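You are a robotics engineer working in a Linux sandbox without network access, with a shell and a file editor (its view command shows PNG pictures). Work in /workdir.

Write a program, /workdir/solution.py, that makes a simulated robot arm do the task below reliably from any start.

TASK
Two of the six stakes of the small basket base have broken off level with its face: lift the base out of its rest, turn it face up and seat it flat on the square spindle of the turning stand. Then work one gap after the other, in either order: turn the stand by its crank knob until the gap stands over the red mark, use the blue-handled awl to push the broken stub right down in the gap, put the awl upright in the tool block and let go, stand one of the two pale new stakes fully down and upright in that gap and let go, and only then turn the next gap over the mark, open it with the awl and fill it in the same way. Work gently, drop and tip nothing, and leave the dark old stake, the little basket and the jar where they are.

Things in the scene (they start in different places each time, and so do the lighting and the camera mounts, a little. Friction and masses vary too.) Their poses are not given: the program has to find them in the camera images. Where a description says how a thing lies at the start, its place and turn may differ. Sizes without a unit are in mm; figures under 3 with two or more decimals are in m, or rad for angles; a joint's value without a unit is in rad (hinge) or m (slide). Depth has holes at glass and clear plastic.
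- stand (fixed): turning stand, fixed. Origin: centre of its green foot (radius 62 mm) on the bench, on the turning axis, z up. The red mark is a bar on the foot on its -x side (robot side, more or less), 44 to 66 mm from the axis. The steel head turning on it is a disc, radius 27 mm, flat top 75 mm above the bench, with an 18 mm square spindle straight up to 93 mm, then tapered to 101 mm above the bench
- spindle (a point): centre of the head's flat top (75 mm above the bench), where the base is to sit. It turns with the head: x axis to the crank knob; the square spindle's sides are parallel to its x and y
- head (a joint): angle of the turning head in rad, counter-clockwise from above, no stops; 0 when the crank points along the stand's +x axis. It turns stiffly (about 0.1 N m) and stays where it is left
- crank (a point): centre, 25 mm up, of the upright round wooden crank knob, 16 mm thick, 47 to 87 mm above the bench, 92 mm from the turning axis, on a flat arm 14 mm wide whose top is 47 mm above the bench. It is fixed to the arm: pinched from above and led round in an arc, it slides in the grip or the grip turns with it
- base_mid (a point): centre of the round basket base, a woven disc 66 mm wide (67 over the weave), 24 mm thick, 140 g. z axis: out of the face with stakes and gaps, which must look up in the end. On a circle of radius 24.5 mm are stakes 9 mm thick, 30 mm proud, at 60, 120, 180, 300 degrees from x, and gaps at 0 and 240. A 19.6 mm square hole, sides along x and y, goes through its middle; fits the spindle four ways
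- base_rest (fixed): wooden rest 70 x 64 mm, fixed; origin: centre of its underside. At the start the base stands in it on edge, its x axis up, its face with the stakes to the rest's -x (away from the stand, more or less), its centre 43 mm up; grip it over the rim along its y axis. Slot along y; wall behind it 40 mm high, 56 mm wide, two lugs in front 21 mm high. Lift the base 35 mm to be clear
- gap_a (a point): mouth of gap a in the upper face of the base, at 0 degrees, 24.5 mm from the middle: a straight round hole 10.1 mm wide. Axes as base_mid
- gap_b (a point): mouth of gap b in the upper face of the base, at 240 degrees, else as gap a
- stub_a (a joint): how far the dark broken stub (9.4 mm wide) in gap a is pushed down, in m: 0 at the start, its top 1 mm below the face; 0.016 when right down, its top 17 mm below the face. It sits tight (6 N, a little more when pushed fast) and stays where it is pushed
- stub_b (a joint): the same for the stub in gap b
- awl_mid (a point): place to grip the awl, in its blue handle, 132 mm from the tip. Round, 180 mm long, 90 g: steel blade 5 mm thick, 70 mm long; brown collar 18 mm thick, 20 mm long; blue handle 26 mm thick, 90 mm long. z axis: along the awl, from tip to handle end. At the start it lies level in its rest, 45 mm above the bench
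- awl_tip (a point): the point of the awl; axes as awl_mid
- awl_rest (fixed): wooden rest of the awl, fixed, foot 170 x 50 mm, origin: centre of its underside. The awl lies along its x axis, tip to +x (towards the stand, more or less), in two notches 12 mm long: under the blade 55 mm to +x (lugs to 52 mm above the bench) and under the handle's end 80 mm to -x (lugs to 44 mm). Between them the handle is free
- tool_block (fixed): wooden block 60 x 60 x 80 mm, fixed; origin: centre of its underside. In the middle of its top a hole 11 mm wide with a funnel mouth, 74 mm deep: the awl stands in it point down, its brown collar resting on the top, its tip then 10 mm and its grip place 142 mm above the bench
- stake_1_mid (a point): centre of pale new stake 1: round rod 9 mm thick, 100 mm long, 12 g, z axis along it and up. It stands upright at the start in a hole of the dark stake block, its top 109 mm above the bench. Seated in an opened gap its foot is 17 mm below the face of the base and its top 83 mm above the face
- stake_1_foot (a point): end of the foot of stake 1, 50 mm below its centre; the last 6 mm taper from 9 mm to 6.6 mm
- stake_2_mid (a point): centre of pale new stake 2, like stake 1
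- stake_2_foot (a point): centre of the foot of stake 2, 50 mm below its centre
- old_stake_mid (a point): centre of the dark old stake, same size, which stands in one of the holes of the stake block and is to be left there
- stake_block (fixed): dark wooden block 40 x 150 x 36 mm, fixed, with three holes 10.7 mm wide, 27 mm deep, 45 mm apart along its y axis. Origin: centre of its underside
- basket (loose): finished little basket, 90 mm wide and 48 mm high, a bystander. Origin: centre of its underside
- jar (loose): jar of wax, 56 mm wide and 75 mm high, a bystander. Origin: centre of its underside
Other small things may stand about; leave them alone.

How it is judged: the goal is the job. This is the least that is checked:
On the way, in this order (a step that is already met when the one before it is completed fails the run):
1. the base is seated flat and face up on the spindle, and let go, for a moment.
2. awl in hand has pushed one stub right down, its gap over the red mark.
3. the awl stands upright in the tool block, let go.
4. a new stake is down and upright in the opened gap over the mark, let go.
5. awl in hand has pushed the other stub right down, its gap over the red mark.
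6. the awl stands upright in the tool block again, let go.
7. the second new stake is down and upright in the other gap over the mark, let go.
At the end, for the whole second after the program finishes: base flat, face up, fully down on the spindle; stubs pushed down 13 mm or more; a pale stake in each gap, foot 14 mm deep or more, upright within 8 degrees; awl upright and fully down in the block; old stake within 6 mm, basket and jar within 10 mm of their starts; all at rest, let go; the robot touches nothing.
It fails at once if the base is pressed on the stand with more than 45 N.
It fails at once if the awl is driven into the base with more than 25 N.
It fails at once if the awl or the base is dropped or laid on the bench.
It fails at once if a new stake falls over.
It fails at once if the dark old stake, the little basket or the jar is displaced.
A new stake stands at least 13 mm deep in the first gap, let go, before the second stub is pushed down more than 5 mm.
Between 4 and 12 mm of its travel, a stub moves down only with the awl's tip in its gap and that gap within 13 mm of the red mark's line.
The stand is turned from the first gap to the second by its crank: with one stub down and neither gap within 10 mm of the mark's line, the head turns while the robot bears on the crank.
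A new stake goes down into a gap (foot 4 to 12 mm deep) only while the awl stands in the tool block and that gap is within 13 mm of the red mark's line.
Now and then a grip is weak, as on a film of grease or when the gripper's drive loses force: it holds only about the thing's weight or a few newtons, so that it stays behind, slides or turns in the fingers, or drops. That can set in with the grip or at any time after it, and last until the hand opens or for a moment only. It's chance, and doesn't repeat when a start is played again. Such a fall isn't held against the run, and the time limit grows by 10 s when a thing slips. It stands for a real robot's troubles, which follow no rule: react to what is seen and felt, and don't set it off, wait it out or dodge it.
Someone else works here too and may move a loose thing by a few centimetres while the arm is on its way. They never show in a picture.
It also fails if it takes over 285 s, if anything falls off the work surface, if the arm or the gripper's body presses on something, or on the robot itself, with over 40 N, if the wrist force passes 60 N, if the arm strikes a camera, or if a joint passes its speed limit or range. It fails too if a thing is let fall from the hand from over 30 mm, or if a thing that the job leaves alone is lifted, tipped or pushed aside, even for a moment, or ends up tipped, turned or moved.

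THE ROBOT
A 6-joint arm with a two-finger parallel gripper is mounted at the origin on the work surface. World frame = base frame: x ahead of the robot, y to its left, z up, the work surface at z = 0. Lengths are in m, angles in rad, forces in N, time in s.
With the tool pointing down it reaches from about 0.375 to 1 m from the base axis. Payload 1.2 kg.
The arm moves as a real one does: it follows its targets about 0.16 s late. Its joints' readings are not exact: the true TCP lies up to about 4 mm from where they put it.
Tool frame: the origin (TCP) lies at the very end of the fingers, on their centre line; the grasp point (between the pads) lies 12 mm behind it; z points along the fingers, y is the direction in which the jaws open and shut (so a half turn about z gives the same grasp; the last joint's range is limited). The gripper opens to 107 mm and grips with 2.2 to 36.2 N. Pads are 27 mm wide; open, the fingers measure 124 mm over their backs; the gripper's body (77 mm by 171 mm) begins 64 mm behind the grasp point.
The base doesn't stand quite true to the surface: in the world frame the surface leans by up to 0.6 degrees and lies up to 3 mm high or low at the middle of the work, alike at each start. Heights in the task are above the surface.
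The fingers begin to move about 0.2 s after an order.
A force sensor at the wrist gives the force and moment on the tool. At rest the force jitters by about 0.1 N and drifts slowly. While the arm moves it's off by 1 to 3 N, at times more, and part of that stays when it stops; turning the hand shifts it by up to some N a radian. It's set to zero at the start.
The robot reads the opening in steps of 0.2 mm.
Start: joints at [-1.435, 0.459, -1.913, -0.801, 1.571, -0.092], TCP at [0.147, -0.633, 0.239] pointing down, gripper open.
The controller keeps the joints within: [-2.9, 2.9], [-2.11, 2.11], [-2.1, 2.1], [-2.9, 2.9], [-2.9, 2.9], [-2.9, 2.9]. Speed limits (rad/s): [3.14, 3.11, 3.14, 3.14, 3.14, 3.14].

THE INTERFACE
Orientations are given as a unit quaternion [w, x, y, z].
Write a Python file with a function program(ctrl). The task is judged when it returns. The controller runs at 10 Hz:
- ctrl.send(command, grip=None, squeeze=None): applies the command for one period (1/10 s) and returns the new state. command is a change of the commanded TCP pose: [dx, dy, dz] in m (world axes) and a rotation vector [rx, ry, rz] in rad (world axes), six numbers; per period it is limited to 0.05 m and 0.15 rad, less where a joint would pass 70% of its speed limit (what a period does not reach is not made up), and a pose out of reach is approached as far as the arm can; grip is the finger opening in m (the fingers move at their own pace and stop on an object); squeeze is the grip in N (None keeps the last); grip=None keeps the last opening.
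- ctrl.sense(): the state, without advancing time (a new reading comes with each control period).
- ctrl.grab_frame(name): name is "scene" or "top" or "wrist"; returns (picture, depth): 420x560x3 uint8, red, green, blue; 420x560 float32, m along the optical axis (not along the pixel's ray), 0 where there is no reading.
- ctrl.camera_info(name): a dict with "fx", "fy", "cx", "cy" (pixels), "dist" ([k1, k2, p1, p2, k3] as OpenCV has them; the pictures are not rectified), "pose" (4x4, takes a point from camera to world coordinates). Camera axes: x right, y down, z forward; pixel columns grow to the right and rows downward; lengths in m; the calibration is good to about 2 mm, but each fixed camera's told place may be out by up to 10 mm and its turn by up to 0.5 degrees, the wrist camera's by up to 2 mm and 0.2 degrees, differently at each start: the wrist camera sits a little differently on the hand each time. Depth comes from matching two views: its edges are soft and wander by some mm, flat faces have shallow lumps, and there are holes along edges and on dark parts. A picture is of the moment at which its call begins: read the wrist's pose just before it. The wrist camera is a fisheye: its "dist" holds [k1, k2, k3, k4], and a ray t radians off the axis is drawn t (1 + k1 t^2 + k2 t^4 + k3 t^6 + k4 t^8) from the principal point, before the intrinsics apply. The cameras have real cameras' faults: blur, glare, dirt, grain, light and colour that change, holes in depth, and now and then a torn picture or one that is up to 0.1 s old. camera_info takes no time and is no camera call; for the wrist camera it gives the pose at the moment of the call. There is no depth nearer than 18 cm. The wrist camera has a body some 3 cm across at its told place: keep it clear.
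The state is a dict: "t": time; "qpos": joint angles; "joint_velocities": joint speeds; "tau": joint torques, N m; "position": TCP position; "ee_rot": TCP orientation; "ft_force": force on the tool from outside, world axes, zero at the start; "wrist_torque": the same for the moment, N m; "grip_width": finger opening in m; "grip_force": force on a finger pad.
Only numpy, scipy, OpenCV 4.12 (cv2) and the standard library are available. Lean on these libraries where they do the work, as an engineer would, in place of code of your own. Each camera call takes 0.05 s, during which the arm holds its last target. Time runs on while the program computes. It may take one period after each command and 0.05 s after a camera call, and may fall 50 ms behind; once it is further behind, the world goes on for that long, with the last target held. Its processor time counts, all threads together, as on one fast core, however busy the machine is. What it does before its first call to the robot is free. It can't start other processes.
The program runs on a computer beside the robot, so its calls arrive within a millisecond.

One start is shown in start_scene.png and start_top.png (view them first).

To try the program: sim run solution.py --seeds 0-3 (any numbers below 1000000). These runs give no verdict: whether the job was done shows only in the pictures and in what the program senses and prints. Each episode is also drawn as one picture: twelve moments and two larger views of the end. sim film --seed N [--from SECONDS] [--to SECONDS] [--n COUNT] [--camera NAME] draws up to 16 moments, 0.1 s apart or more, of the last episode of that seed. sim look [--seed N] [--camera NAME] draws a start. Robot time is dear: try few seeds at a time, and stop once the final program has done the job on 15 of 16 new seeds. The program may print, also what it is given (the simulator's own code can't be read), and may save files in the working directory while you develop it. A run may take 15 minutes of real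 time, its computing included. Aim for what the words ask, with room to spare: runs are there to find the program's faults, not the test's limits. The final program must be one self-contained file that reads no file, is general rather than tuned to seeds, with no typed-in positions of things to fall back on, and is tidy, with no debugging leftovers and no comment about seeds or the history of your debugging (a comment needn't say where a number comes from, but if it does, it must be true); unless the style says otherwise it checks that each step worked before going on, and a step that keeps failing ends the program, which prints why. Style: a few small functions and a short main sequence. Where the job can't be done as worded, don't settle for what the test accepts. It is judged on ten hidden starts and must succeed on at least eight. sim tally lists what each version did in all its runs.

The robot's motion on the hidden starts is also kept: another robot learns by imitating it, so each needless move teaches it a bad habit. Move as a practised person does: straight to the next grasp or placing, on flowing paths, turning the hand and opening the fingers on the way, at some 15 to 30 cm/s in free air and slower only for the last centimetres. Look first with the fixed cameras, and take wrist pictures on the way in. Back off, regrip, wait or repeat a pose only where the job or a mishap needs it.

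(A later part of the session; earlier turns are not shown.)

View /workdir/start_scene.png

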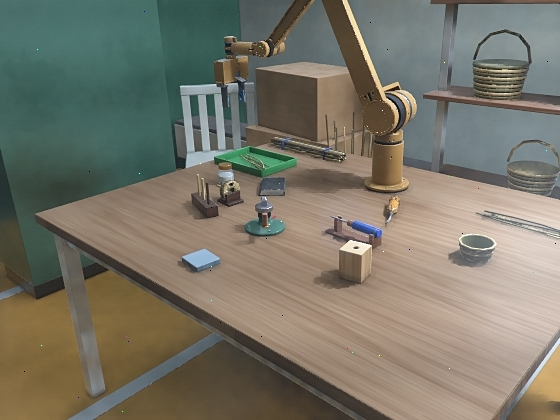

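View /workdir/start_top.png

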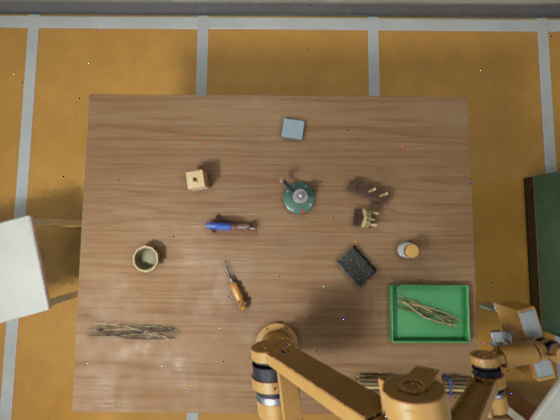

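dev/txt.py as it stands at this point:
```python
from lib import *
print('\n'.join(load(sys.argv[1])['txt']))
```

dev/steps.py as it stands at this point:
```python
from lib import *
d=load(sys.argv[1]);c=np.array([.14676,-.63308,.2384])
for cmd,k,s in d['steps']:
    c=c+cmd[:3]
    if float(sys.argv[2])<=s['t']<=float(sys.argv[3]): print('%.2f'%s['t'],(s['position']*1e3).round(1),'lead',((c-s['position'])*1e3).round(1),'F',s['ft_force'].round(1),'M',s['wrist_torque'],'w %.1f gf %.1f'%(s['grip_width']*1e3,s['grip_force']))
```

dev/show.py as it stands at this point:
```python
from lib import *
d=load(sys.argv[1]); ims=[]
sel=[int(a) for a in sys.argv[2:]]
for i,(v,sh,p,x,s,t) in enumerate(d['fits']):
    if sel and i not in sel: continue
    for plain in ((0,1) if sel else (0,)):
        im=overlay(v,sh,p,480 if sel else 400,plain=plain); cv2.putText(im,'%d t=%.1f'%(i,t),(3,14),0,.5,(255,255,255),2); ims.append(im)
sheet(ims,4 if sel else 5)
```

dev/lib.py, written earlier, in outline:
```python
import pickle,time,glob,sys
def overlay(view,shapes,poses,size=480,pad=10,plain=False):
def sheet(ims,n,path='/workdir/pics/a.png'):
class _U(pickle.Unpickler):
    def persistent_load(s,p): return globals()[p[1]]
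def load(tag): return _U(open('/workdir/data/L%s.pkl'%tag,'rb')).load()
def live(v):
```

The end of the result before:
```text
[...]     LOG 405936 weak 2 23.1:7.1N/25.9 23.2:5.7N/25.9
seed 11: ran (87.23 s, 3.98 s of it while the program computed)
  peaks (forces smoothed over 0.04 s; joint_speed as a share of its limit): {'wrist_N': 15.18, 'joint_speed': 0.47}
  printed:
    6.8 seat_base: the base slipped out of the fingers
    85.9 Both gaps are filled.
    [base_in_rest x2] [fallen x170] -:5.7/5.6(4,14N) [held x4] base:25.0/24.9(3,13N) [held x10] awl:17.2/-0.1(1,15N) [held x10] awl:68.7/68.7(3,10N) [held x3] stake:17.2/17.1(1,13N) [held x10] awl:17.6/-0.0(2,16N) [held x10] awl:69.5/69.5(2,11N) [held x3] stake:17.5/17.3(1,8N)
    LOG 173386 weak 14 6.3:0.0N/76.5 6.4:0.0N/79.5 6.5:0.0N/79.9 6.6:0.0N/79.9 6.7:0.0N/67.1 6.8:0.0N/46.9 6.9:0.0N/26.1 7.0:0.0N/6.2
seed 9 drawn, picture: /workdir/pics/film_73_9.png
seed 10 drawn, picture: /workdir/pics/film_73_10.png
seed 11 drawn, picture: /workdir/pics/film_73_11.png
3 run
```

```bash
cd /workdir; export OMP_NUM_THREADS=1; python dev/txt.py 405936 | tail -38;  python dev/txt.py 983200 | sed -n 17,30p; python dev/steps.py 405936 22 24.2; cd dev; python show.py 405936 7 8 9 10 11 13 14 15
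```

View /workdir/pics/a.png

View /workdir/pics/film_73_9.png

```text
10.2   see_held [ 0.79  0.02 -0.36 14.99  1.09 -1.35] [0.83 0.63]
10.2   see_stand [ -1.12   4.3   -0.12 -10.     0.     0.     0.  ] [0.68 0.   0.  ]
13.2 press base:26.1/26.0(2,15N)
16.4   see_stand [ 2.82 -3.33 -0.12 -3.52  0.04 -0.17 -1.15] [0.78 0.86 0.  ]
21.4   see_awl_in_rest [  0.01 -10.8    0.06 -16.11] [0.41 0.79 0.72]
25.6   see_held [ 0.05 -0.96  1.27 -1.24  0.11 -0.64] [0.5  0.87 0.56]
25.6   see_held [ 0.24 -0.85  0.06 31.95 -0.38  1.87] [0.72 0.84 0.5 ]
25.6   see_stand [  0.7   -1.17  -0.01 -13.07  -0.02  -0.13   1.69] [0.62 0.7  0.  ]
29.7 press awl:22.1/21.5(3,18N)
31.9   see_held [-0.03 -0.06 -0.16 -0.72  0.37 -1.04] [0.48 0.71 0.73]
31.9   see_held [ 1.18  0.12 -1.59 -5.16  0.07 -1.16] [0.47 0.7  0.61]
31.9   see_block [-1.48 -8.01 -0.16 24.47] [0.66 0.  ]
33.5 press awl:-1.0/-1.5(1,10N)
34.5   see_held [  0.08   0.02   0.17 -10.19  -0.35   0.85] [0.32 0.69 0.53]
34.5   see_held [ 0.23  0.35  0.09  3.69 -1.38  9.61] [0.27 0.68 0.69]
34.5   see_block [ 0.18 -0.12 -0.16  3.35] [0.62 0.  ]
36.0 press awl:-0.5/-0.7(2,9N)
37.0   see_held [  0.09   0.01   0.16 -11.48  -0.4    0.9 ] [0.31 0.71 0.54]
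37.0   see_held [  0.9    0.04  -0.05 -80.6    0.33  -5.81] [0.54 0.7  0.59]
37.0   see_block [ -0.1    0.6    0.17 -35.64] [0.69 0.  ]
38.6 press awl:0.5/0.4(1,10N)
39.6   see_held [ 0.02  0.    0.15  0.74 -0.06  0.07] [0.26 0.72 0.68]
39.6   see_held [-0.11  0.32 -0.04 21.95 -1.11  7.28] [0.47 0.68 0.7 ]
39.6   see_block [ 0.03 -0.01  0.14  0.3 ] [0.71 0.  ]
41.2 press awl:0.1/-0.3(1,11N)
42.2   see_held [ 0.01  0.02  0.18 -6.8  -0.34  0.76] [0.22 0.73 0.73]
42.2   see_held [ -0.08   0.03  -0.11 -42.4   -0.48   4.26] [0.17 0.74 0.79]
42.2   see_block [-0.02 -0.02  0.15 -0.18] [0.7 0. ]
43.8 press awl:0.0/-0.3(1,11N)
44.8   see_held [-0.01 -0.01  0.09 -8.48 -0.45  1.04] [0.36 0.73 0.78]
44.8   see_held [ -0.13  -0.01  -0.16 -33.93  -0.41   3.6 ] [0.26 0.75 0.79]
44.8   see_block [ 0.1  -0.04  0.18 -0.99] [0.72 0.  ]
46.4 press awl:-0.3/-0.5(2,11N)
47.4   see_held [-0.01 -0.02  0.19 -2.81 -0.3   0.63] [0.36 0.73 0.73]
47.4   see_held [ -0.14   0.03  -0.16 -37.05  -0.4    3.1 ] [0.16 0.75 0.8 ]
47.4   see_block [-0.1  -0.01  0.16  1.69] [0.73 0.  ]
49.0 press awl:-0.1/-0.3(2,12N)
49.0 Stopped: the awl does not go in
32.7 press awl:68.4/68.4(3,10N)
35.7   see_stake_in_rack [ -6.63  -3.54   0.01 -41.82   1.4    2.61] [0.58 0.81 0.77 0.7 ]
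39.3   see_held [-0.05  1.42 -1.65  0.42  0.09 -0.11] [0.51 0.16]
39.3   see_held [ -0.11   1.41 -14.67  -0.94   1.11  -1.64] [0.74 0.39]
39.3   see_stand [ 0.69  0.88 -0.03 -0.75  0.02 -0.11 -9.53] [0.62 0.78 0.  ]
40.1 fill_gap: the new stake slipped out of the fingers
41.6   see_fallen [ -8.92   4.44  -0.    -1.91  -2.81 -10.52] [0.08 0.1 ]
41.6   see_fallen [ -3.44  -3.58  -0.11   3.27  12.59 -17.05] [0.47 0.67]
43.8   see_stand [ 2.08  0.77  0.18  3.15 -0.03 -0.08  1.48] [0.53 0.71 0.  ]
49.9   see_awl_in_block [ -0.21   1.14   0.06 -13.59  -1.14  -0.94   1.72  -3.13] [0.81 0.   0.92 0.81]
53.1   see_held [-0.09  1.88  0.6   3.09  2.57 -1.52] [0.94 0.8  0.61]
53.1   see_held [ -0.06   1.94   0.84 -61.08   1.93  -5.26] [0.94 0.81 0.62]
53.1   see_stand [ -4.14  -1.58  -0.01 -26.     0.07  -0.05   2.06] [0.74 0.79 0.  ]
56.7 press awl:18.5/1.1(1,15N)
22.06 [405.  398.2  74.2] lead [  1.2  -8.7 -15.1] F [-0.  -0.4 -0.2] M [ 0.24  0.07 -0.  ] w 44.0 gf 0.0
22.16 [406.  392.2  64.1] lead [  1.2  -7.7 -16. ] F [ 0.4 -0.5  0.4] M [0.22 0.06 0.01] w 44.0 gf 0.0
22.26 [406.9 386.9  53.5] lead [  1.1  -5.7 -13.9] F [ 0.5 -0.6  0.1] M [0.24 0.07 0.  ] w 44.0 gf 0.0
22.36 [407.6 382.7  44.1] lead [  0.9  -3.8 -10.1] F [-0.2  0.1  0.7] M [ 0.24  0.06 -0.01] w 44.0 gf 0.0
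22.46 [408.2 379.9  37.2] lead [ 0.6 -2.2 -6. ] F [ 0.1 -0.8 -0.6] M [ 0.22  0.05 -0.  ] w 44.0 gf 0.0
22.56 [408.5 378.4  33.1] lead [ 0.3 -0.6 -1.9] F [ 0.2 -0.4 -0.7] M [ 0.23  0.07 -0.  ] w 44.0 gf 0.0
22.66 [408.7 377.9  31.8] lead [ 0.1 -0.1 -0.6] F [ 0.1 -0.3 -0.2] M [ 0.24  0.06 -0.  ] w 44.0 gf 0.0
22.76 [408.7 377.9  31.6] lead [ 0.  -0.1 -0.4] F [ 0.2  0.2 -0.1] M [ 0.24  0.05 -0.01] w 30.9 gf 0.0
22.86 [408.8 377.8  31.5] lead [-0.  -0.  -0.3] F [-0.1  0.1 -0. ] M [ 0.26  0.06 -0.  ] w 25.6 gf 26.0
22.96 [408.8 377.8  31.5] lead [-0.  -0.  -0.3] F [0.  0.  0.2] M [0.27 0.05 0.01] w 25.6 gf 26.0
23.06 [408.8 377.8  31.5] lead [-0.   0.   2.9] F [ 0.3 -0.1  0.6] M [0.24 0.04 0.01] w 25.9 gf 7.1
23.16 [408.6 377.5  32.4] lead [0.2 0.3 8.4] F [-0.1 -0.4 -0.9] M [0.28 0.09 0.  ] w 25.9 gf 5.7
23.26 [408.4 377.3  37.2] lead [ 0.4  0.4 13.1] F [ 0.1 -0.2 -1.7] M [ 0.35  0.14 -0.01] w 25.6 gf 26.1
23.36 [408.7 377.2  45.5] lead [ 2.1 -3.  17.2] F [-0.3 -0.5 -0.7] M [0.31 0.07 0.01] w 25.6 gf 26.0
23.46 [410.1 374.9  56.6] lead [ 5.2 -8.1 18.2] F [-0.3  0.3 -1.1] M [0.3  0.08 0.  ] w 25.6 gf 26.0
23.56 [413.7 369.4  68.7] lead [  8.4 -13.8  17.8] F [ 0.1  0.9 -0.7] M [0.3  0.11 0.  ] w 25.6 gf 26.0
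23.66 [419.5 360.1  80.8] lead [ 11.7 -19.7  17. ] F [ 0.   0.2 -0.2] M [ 0.29  0.14 -0.  ] w 25.6 gf 26.0
23.76 [427.4 347.3  92.4] lead [ 13.1 -22.3  16.4] F [ 1.2  1.1 -0.2] M [0.28 0.18 0.  ] w 25.6 gf 26.0
23.86 [436.4 332.6 104.1] lead [ 13.4 -22.9  15.6] F [ 0.5  1.2 -0.5] M [ 0.26  0.22 -0.  ] w 25.6 gf 26.0
23.96 [445.6 317.4 115.4] lead [ 13.3 -22.8  15.1] F [-0.1  1.6 -1.3] M [ 0.24  0.27 -0.01] w 25.6 gf 26.0
24.06 [454.7 302.3 126.4] lead [ 13.2 -22.6  14.8] F [ 0.7 -1.3 -1.1] M [ 0.24  0.32 -0.01] w 25.6 gf 26.0
24.16 [463.7 287.2 137.1] lead [ 13.1 -22.3  14.6] F [ 1.1  0.5 -0.5] M [ 0.24  0.36 -0.01] w 25.6 gf 26.0
```

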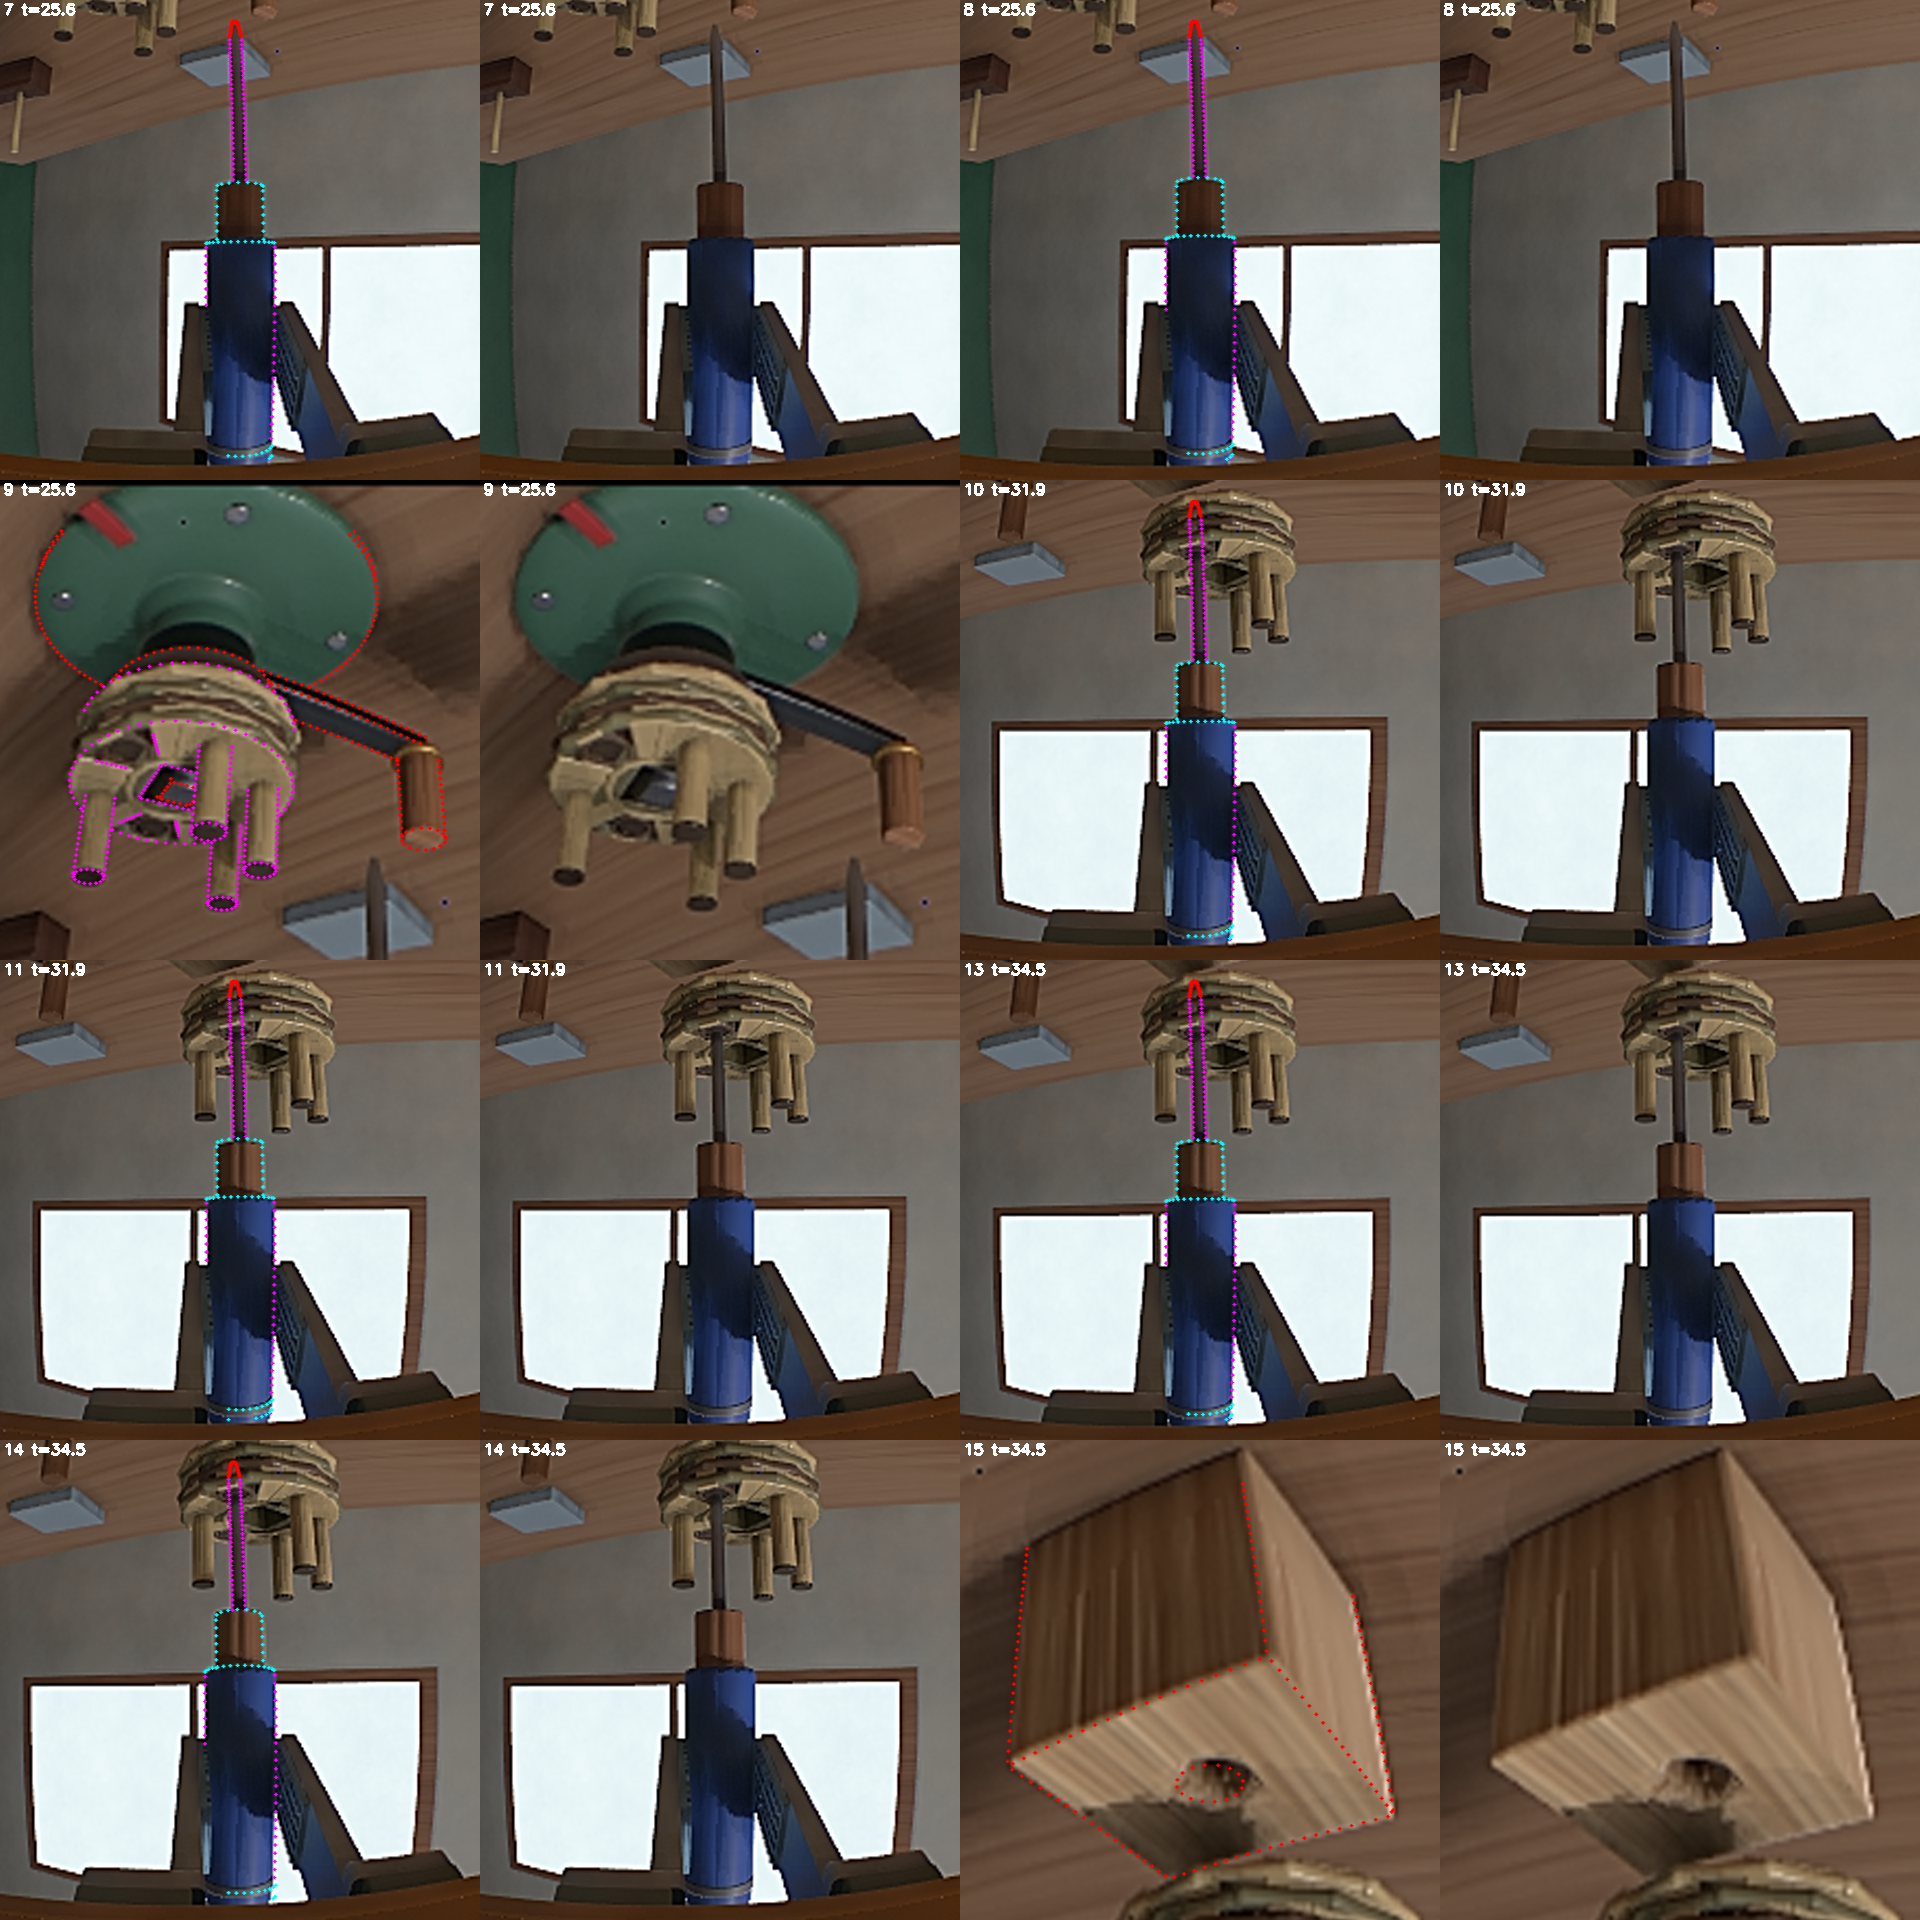

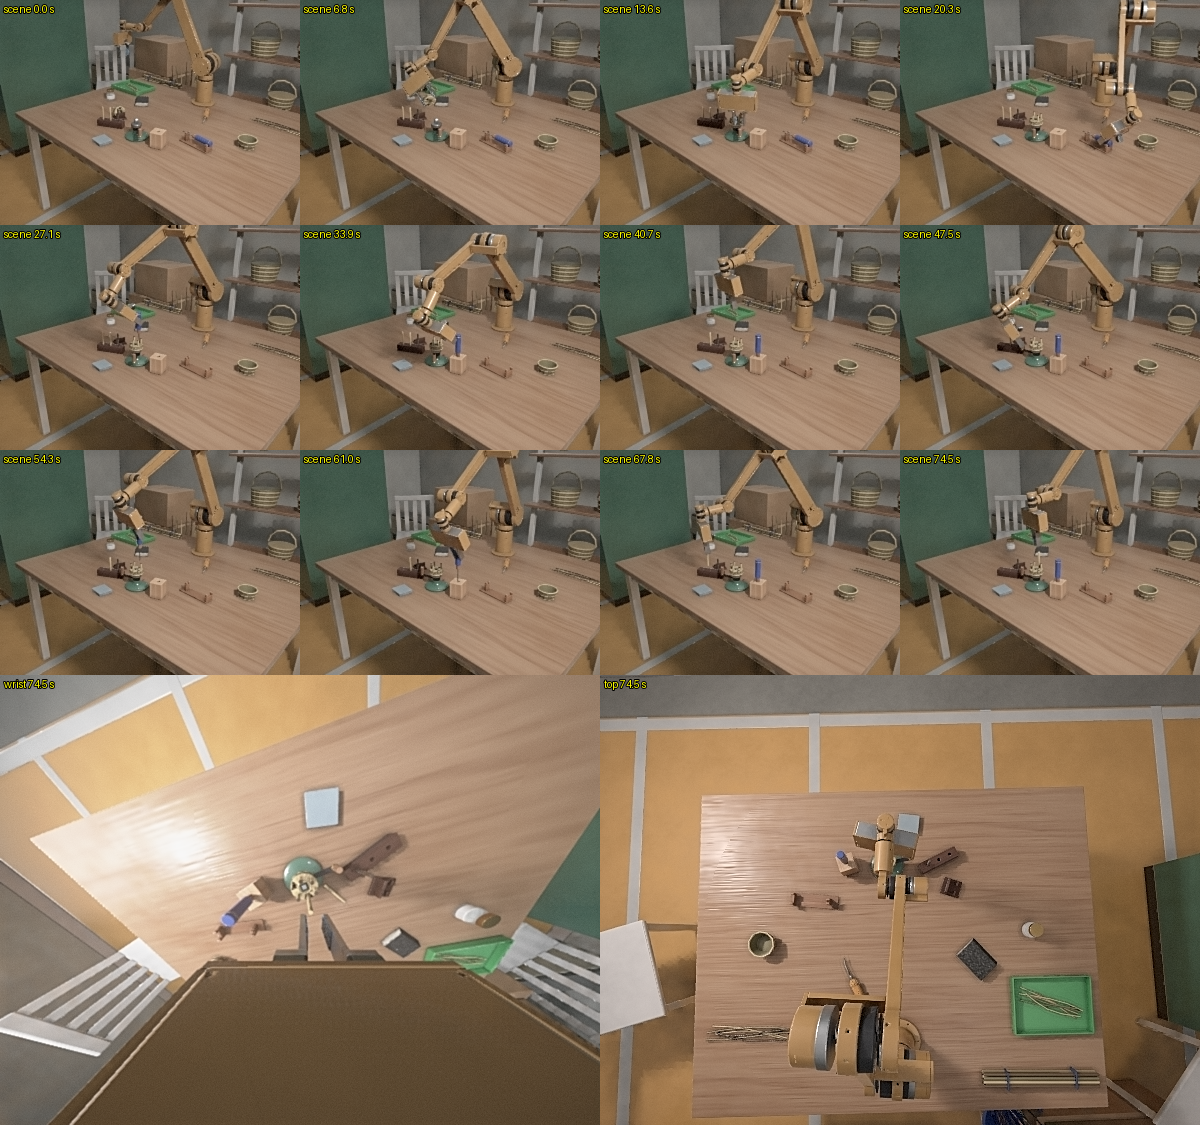

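```bash
cd /workdir/dev; export OMP_NUM_THREADS=1; cat > t_wrench.py <<'E'
from lib import *
rows=[]
def poseof(s):
    T=shift(*s['position']); T[:3,:3]=Rotation.from_quat(s['ee_rot'],scalar_first=True).as_matrix(); return T
for f in sorted(glob.glob('/workdir/data/L*.pkl')):
    d=load(f[-10:-4]); ts=np.array([s['t'] for _,_,s in d['steps']])
    for l in d['txt']:
        if ' press ' in l and ('awl' in l or 'stake' in l):
            t=float(l.split()[0]); i=abs(ts-t).argmin()
            held=[(c,fi) for c in d['calls'] if c[0]=='see_held' and c[1]<t for fi in [0]][-1][0]
            th=rekind(held[2])[0]; p=see_held(live(held[3]),th)
            S=[s for _,_,s in d['steps']]; F=np.array([s['ft_force'] for s in S]); M=np.array([s['wrist_torque'] for s in S])
            j=i
            dep=float(l.split(':')[1].split('/')[0])
            n=0
            while F[j,2]-np.median(F[i-35:i-25,2])>2 and n<30: j-=1;n+=1
            dF=F[i-1:i+1].mean(0)-F[j-5:j-1].mean(0); dM=M[i-1:i+1].mean(0)-M[j-5:j-1].mean(0)
            rows.append((f[-10:-4],l,poseof(S[i]),p,dF,dM,dep))
good=[r for r in rows if 15<r[6]<19.5 and 'SOFT' not in r[1]]
def err(r,L):
    _,l,T,p,dF,dM,_=r; o=place(T@shift(z=-L)); tip=place(T@p); res=dM-np.cross(tip-o,dF)
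    e=np.array([-res[1],res[0],0])/dF[2]; a=unit(T[:3,0]*[1,1,0]); return np.array([e@a,e@np.cross(UP,a)])*1e3
for L in np.arange(.14,.26,.01): print(round(L,2),np.sqrt(np.mean([err(r,L)**2 for r in good],0)))
L=min(np.arange(.14,.26,.001),key=lambda L:np.median([np.linalg.norm(err(r,L)) for r in good])); print(L)
for r in rows: print(r[0],r[1],'lean %d'%np.degrees(np.arccos(-r[3][2,2])),r[4],err(r,L))
E
python t_wrench.py; python - <<'E'
from lib import *
d=load('983200')
name,t,a,v=[c for c in d['calls'] if c[0]=='see_fallen'][0]
bench,th=rekind(a); v=live(v); print(place(th.pose))
for p in heaps(v,bench,th.kind):
    print(len(p),p.mean(0)*1e3,np.ptp(p,axis=0)*1e3)
    for T in guesses(v,th.kind,p):
        s,P=fit_loose(v,th.kind,T,.016); print('   ',round(s,2),place(P)*1e3,P[:3,2])
cv2.imwrite('../pics/a.png',cv2.resize(v.picture[...,::-1],None,fx=2,fy=2))
E
```

View /workdir/pics/a.png

```text
0.14 [26.36  8.32]
0.15 [21.74  8.02]
0.16 [17.21  7.76]
0.17 [12.89  7.56]
0.18 [9.08 7.43]
0.19 [6.7  7.36]
0.2 [7.32 7.36]
0.21 [10.41  7.43]
0.22 [14.48  7.56]
0.23 [18.89  7.76]
0.24 [23.46  8.01]
0.25 [28.11  8.32]
0.19500000000000006
056923 31.1 press awl:17.6/-0.0(2,15N) lean 49 [-0.77 -1.99 14.73] [-9.16  0.88]
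056923 36.8 press awl:69.0/69.0(3,11N) lean 50 [ 0.21 -2.29  9.81] [-14.95  -7.55]
056923 47.0 press stake:17.3/17.3(1,8N) lean 0 [-0.3   0.01  8.23] [-5.46 14.98]
056923 64.1 press awl:18.6/1.1(1,17N) lean 15 [ 0.13  0.26 15.28] [3.86 3.21]
056923 69.5 press awl:69.8/69.8(1,9N) lean 15 [0.09 0.12 8.8 ] [ 2.21 -5.42]
056923 80.1 press stake:17.4/17.3(1,12N) lean 7 [ 0.34  0.38 10.89] [-0.51  9.18]
173386 39.0 press awl:17.2/-0.1(1,15N) lean 55 [-0.54 -0.91 13.  ] [-0.42 -1.01]
173386 44.8 press awl:68.7/68.7(3,10N) lean 55 [ 0.8  -2.02  8.8 ] [ -9.79 -11.91]
173386 53.9 press stake:17.2/17.1(1,13N) lean 7 [ 0.3  -0.36 10.28] [ 4.87 -4.1 ]
173386 69.0 press awl:17.6/-0.0(2,16N) lean 30 [-0.11 -1.81 14.65] [-4.97  2.95]
173386 74.8 press awl:69.5/69.5(2,11N) lean 30 [ 1.32 -2.4  10.61] [-10.33  -3.94]
173386 84.6 press stake:17.5/17.3(1,8N) lean 7 [ 0.13 -0.05  6.06] [4.48 7.79]
224507 26.3 press awl:17.2/0.4(3,12N) lean 50 [-2.01  0.07 11.49] [3.7  1.19]
224507 31.8 press awl:68.8/68.8(2,10N) lean 50 [-1.66 -0.4   8.64] [ 9.95 21.  ]
224507 41.0 press stake:17.5/17.3(1,9N) lean 22 [-1.04 -0.01  7.86] [-0.62  1.16]
224507 56.6 press awl:18.2/1.0(2,13N) lean 0 [-1.53  0.24 12.39] [  5.49 -15.63]
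224507 61.9 press awl:69.9/69.8(2,9N) lean 0 [-0.91 -0.13  6.39] [ 5.69 -4.4 ]
224507 71.2 press stake:16.9/16.8(1,7N) lean 22 [-0.83  0.21  6.2 ] [15.5  -6.23]
405936 29.7 press awl:22.1/21.5(3,18N) lean 69 [-1.29 -0.59 10.52] [-0.38 -2.64]
405936 33.5 press awl:-1.0/-1.5(1,10N) lean 69 [-0.99 -0.77  8.39] [-5.12 -1.31]
405936 36.0 press awl:-0.5/-0.7(2,9N) lean 69 [-0.28 -1.12  6.95] [ 7.87 -9.12]
405936 38.6 press awl:0.5/0.4(1,10N) lean 68 [-0.44 -0.7   7.91] [ 7.21 -1.03]
405936 41.2 press awl:0.1/-0.3(1,11N) lean 68 [-0.98 -1.04  9.9 ] [-4.09 -4.71]
405936 43.8 press awl:0.0/-0.3(1,11N) lean 68 [-0.69 -1.23  9.73] [ 6.08 -6.68]
405936 46.4 press awl:-0.3/-0.5(2,11N) lean 67 [-1.35 -0.76 10.13] [-6.14 -3.68]
405936 49.0 press awl:-0.1/-0.3(2,12N) lean 67 [-1.12 -0.97 10.38] [ 3.48 -5.13]
436655 28.2 press awl:18.3/1.0(1,15N) lean 65 [-0.34 -1.35 13.62] [-2.79 -0.86]
436655 33.5 press awl:69.3/69.3(2,11N) lean 65 [-1.45 -1.21 10.06] [-8.04  0.98]
436655 46.0 press stake:17.5/17.4(1,12N) lean 7 [ 0.28 -0.07 10.08] [ 3.43 -1.13]
436655 61.0 press awl:18.8/1.9(1,14N) lean 30 [ 0.25 -0.59 12.23] [0.44 2.47]
436655 66.5 press awl:70.1/70.0(1,9N) lean 29 [-0.02 -0.73  8.28] [-2.62  3.17]
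436655 76.7 press stake:17.5/17.5(1,12N) lean 7 [ 0.24 -0.27 10.1 ] [ 4.74 -5.5 ]
682869 29.7 press awl:17.8/0.6(1,15N) lean 50 [-1.09  0.1  14.08] [4.2  8.36]
682869 35.1 press awl:68.5/68.4(2,8N) lean 50 [-0.89  0.07  8.43] [11.37 -1.06]
682869 44.9 press stake:17.0/17.0(2,7N) lean 7 [-0.58  0.28  5.21] [-8.65 -7.45]
682869 59.5 press awl:13.1/-4.4(4,15N) lean 0 [-3.41 -1.25 14.2 ] [4.45 4.84]
682869 64.6 press awl:64.6/64.5(3,12N) lean 0 [-2.1  -0.83 10.88] [-4.15  4.09]
682869 74.5 press awl:65.0/65.0(4,11N) lean 0 [-0.83 -0.59  3.13] [  3.49 -38.07]
682869 83.7 press awl:18.8/17.7(4,13N) lean 0 [-2.94 -1.14 12.16] [-0.01  3.35]
682869 89.5 press awl:70.3/70.3(3,10N) lean 0 [-2.25 -0.94  9.15] [-16.62 -19.67]
682869 99.2 press stake:16.8/16.8(2,7N) lean 0 [-1.06 -0.34  5.85] [4.62 9.22]
877125 30.0 press awl:17.9/0.6(2,16N) lean 70 [-0.29 -1.17 14.46] [ 5.54 -1.19]
877125 35.5 press awl:69.1/69.1(1,9N) lean 70 [-1.2  -0.82  7.88] [-5.22 -3.72]
877125 46.2 press stake:13.7/13.7(1,11N) lean 7 [ 0.28 -0.13 10.95] [ 3.24 -1.1 ]
877125 51.0 press stake:-12.6/-15.8(2,19N) lean 13 [-1.58  0.06 18.48] [-4.06 -6.83]
877125 56.2 press stake:1.6/0.9(1,9N) lean 6 [ 0.25 -0.31  8.87] [ 7.42 -1.5 ]
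877125 61.2 press stake:-0.3/-0.5(1,7N) lean 7 [ 0.09 -0.11  6.31] [ 6.98 -8.09]
877125 66.2 press stake:-0.2/-0.4(1,8N) lean 7 [-0.23  0.07  6.17] [-9.48 -5.93]
877125 72.0 press stake:16.6/16.5(1,8N) lean 7 [-0.18 -0.    3.34] [-15.84 -16.22]
877125 89.9 press awl:18.5/1.0(1,15N) lean 15 [ 0.13  0.03 13.75] [8.82 0.99]
877125 95.2 press awl:69.8/69.8(1,7N) lean 15 [-0.03  0.11  2.77] [ 2.4  21.54]
877125 106.5 press stake:17.7/17.6(1,10N) lean 15 [0.11 0.27 9.09] [ 6.75 10.02]
983200 27.0 press awl:17.4/0.6(1,13N) lean 50 [-0.46  0.41 11.82] [-2.42 -6.7 ]
983200 32.7 press awl:68.4/68.4(3,10N) lean 50 [-1.59 -0.4   9.3 ] [22.85  3.83]
983200 56.7 press awl:18.5/1.1(1,15N) lean 30 [-1.05 -0.5  13.36] [-3.15  4.39]
983200 62.7 press awl:69.7/69.7(3,11N) lean 30 [-2.6  -1.36 10.22] [29.36 18.75]
983200 71.9 press stake:16.9/16.8(1,8N) lean 7 [-0.85 -0.22  5.48] [10.69  8.74]
[ 0.61 -0.02  0.12]
286 [792.61 -74.69   8.18] [63.83 88.88 13.87]
    0.46 [ 835.73 -103.08    4.94] [-0.5   0.86  0.  ]
    0.1 [761.79 -15.37   5.3 ] [ 0.53 -0.85 -0.  ]
37 [656.66 162.35 105.96] [34.63 30.35 36.86]
    0.38 [685.2  136.74 137.75] [-0.49  0.55 -0.68]
    0.37 [635.18 191.15  70.23] [ 0.49 -0.56  0.67]
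73 [574.25 -60.05   1.49] [77.6  59.18  5.2 ]
    0.53 [606.83 -36.03  -2.15] [-0.8  -0.6   0.02]
    0.57 [529.02 -93.49  -1.55] [0.81 0.59 0.01]
[ WARN:0@0.409] global loadsave.cpp:1063 imwrite_ Unsupported depth image for selected encoder is fallbacked to CV_8U.
```

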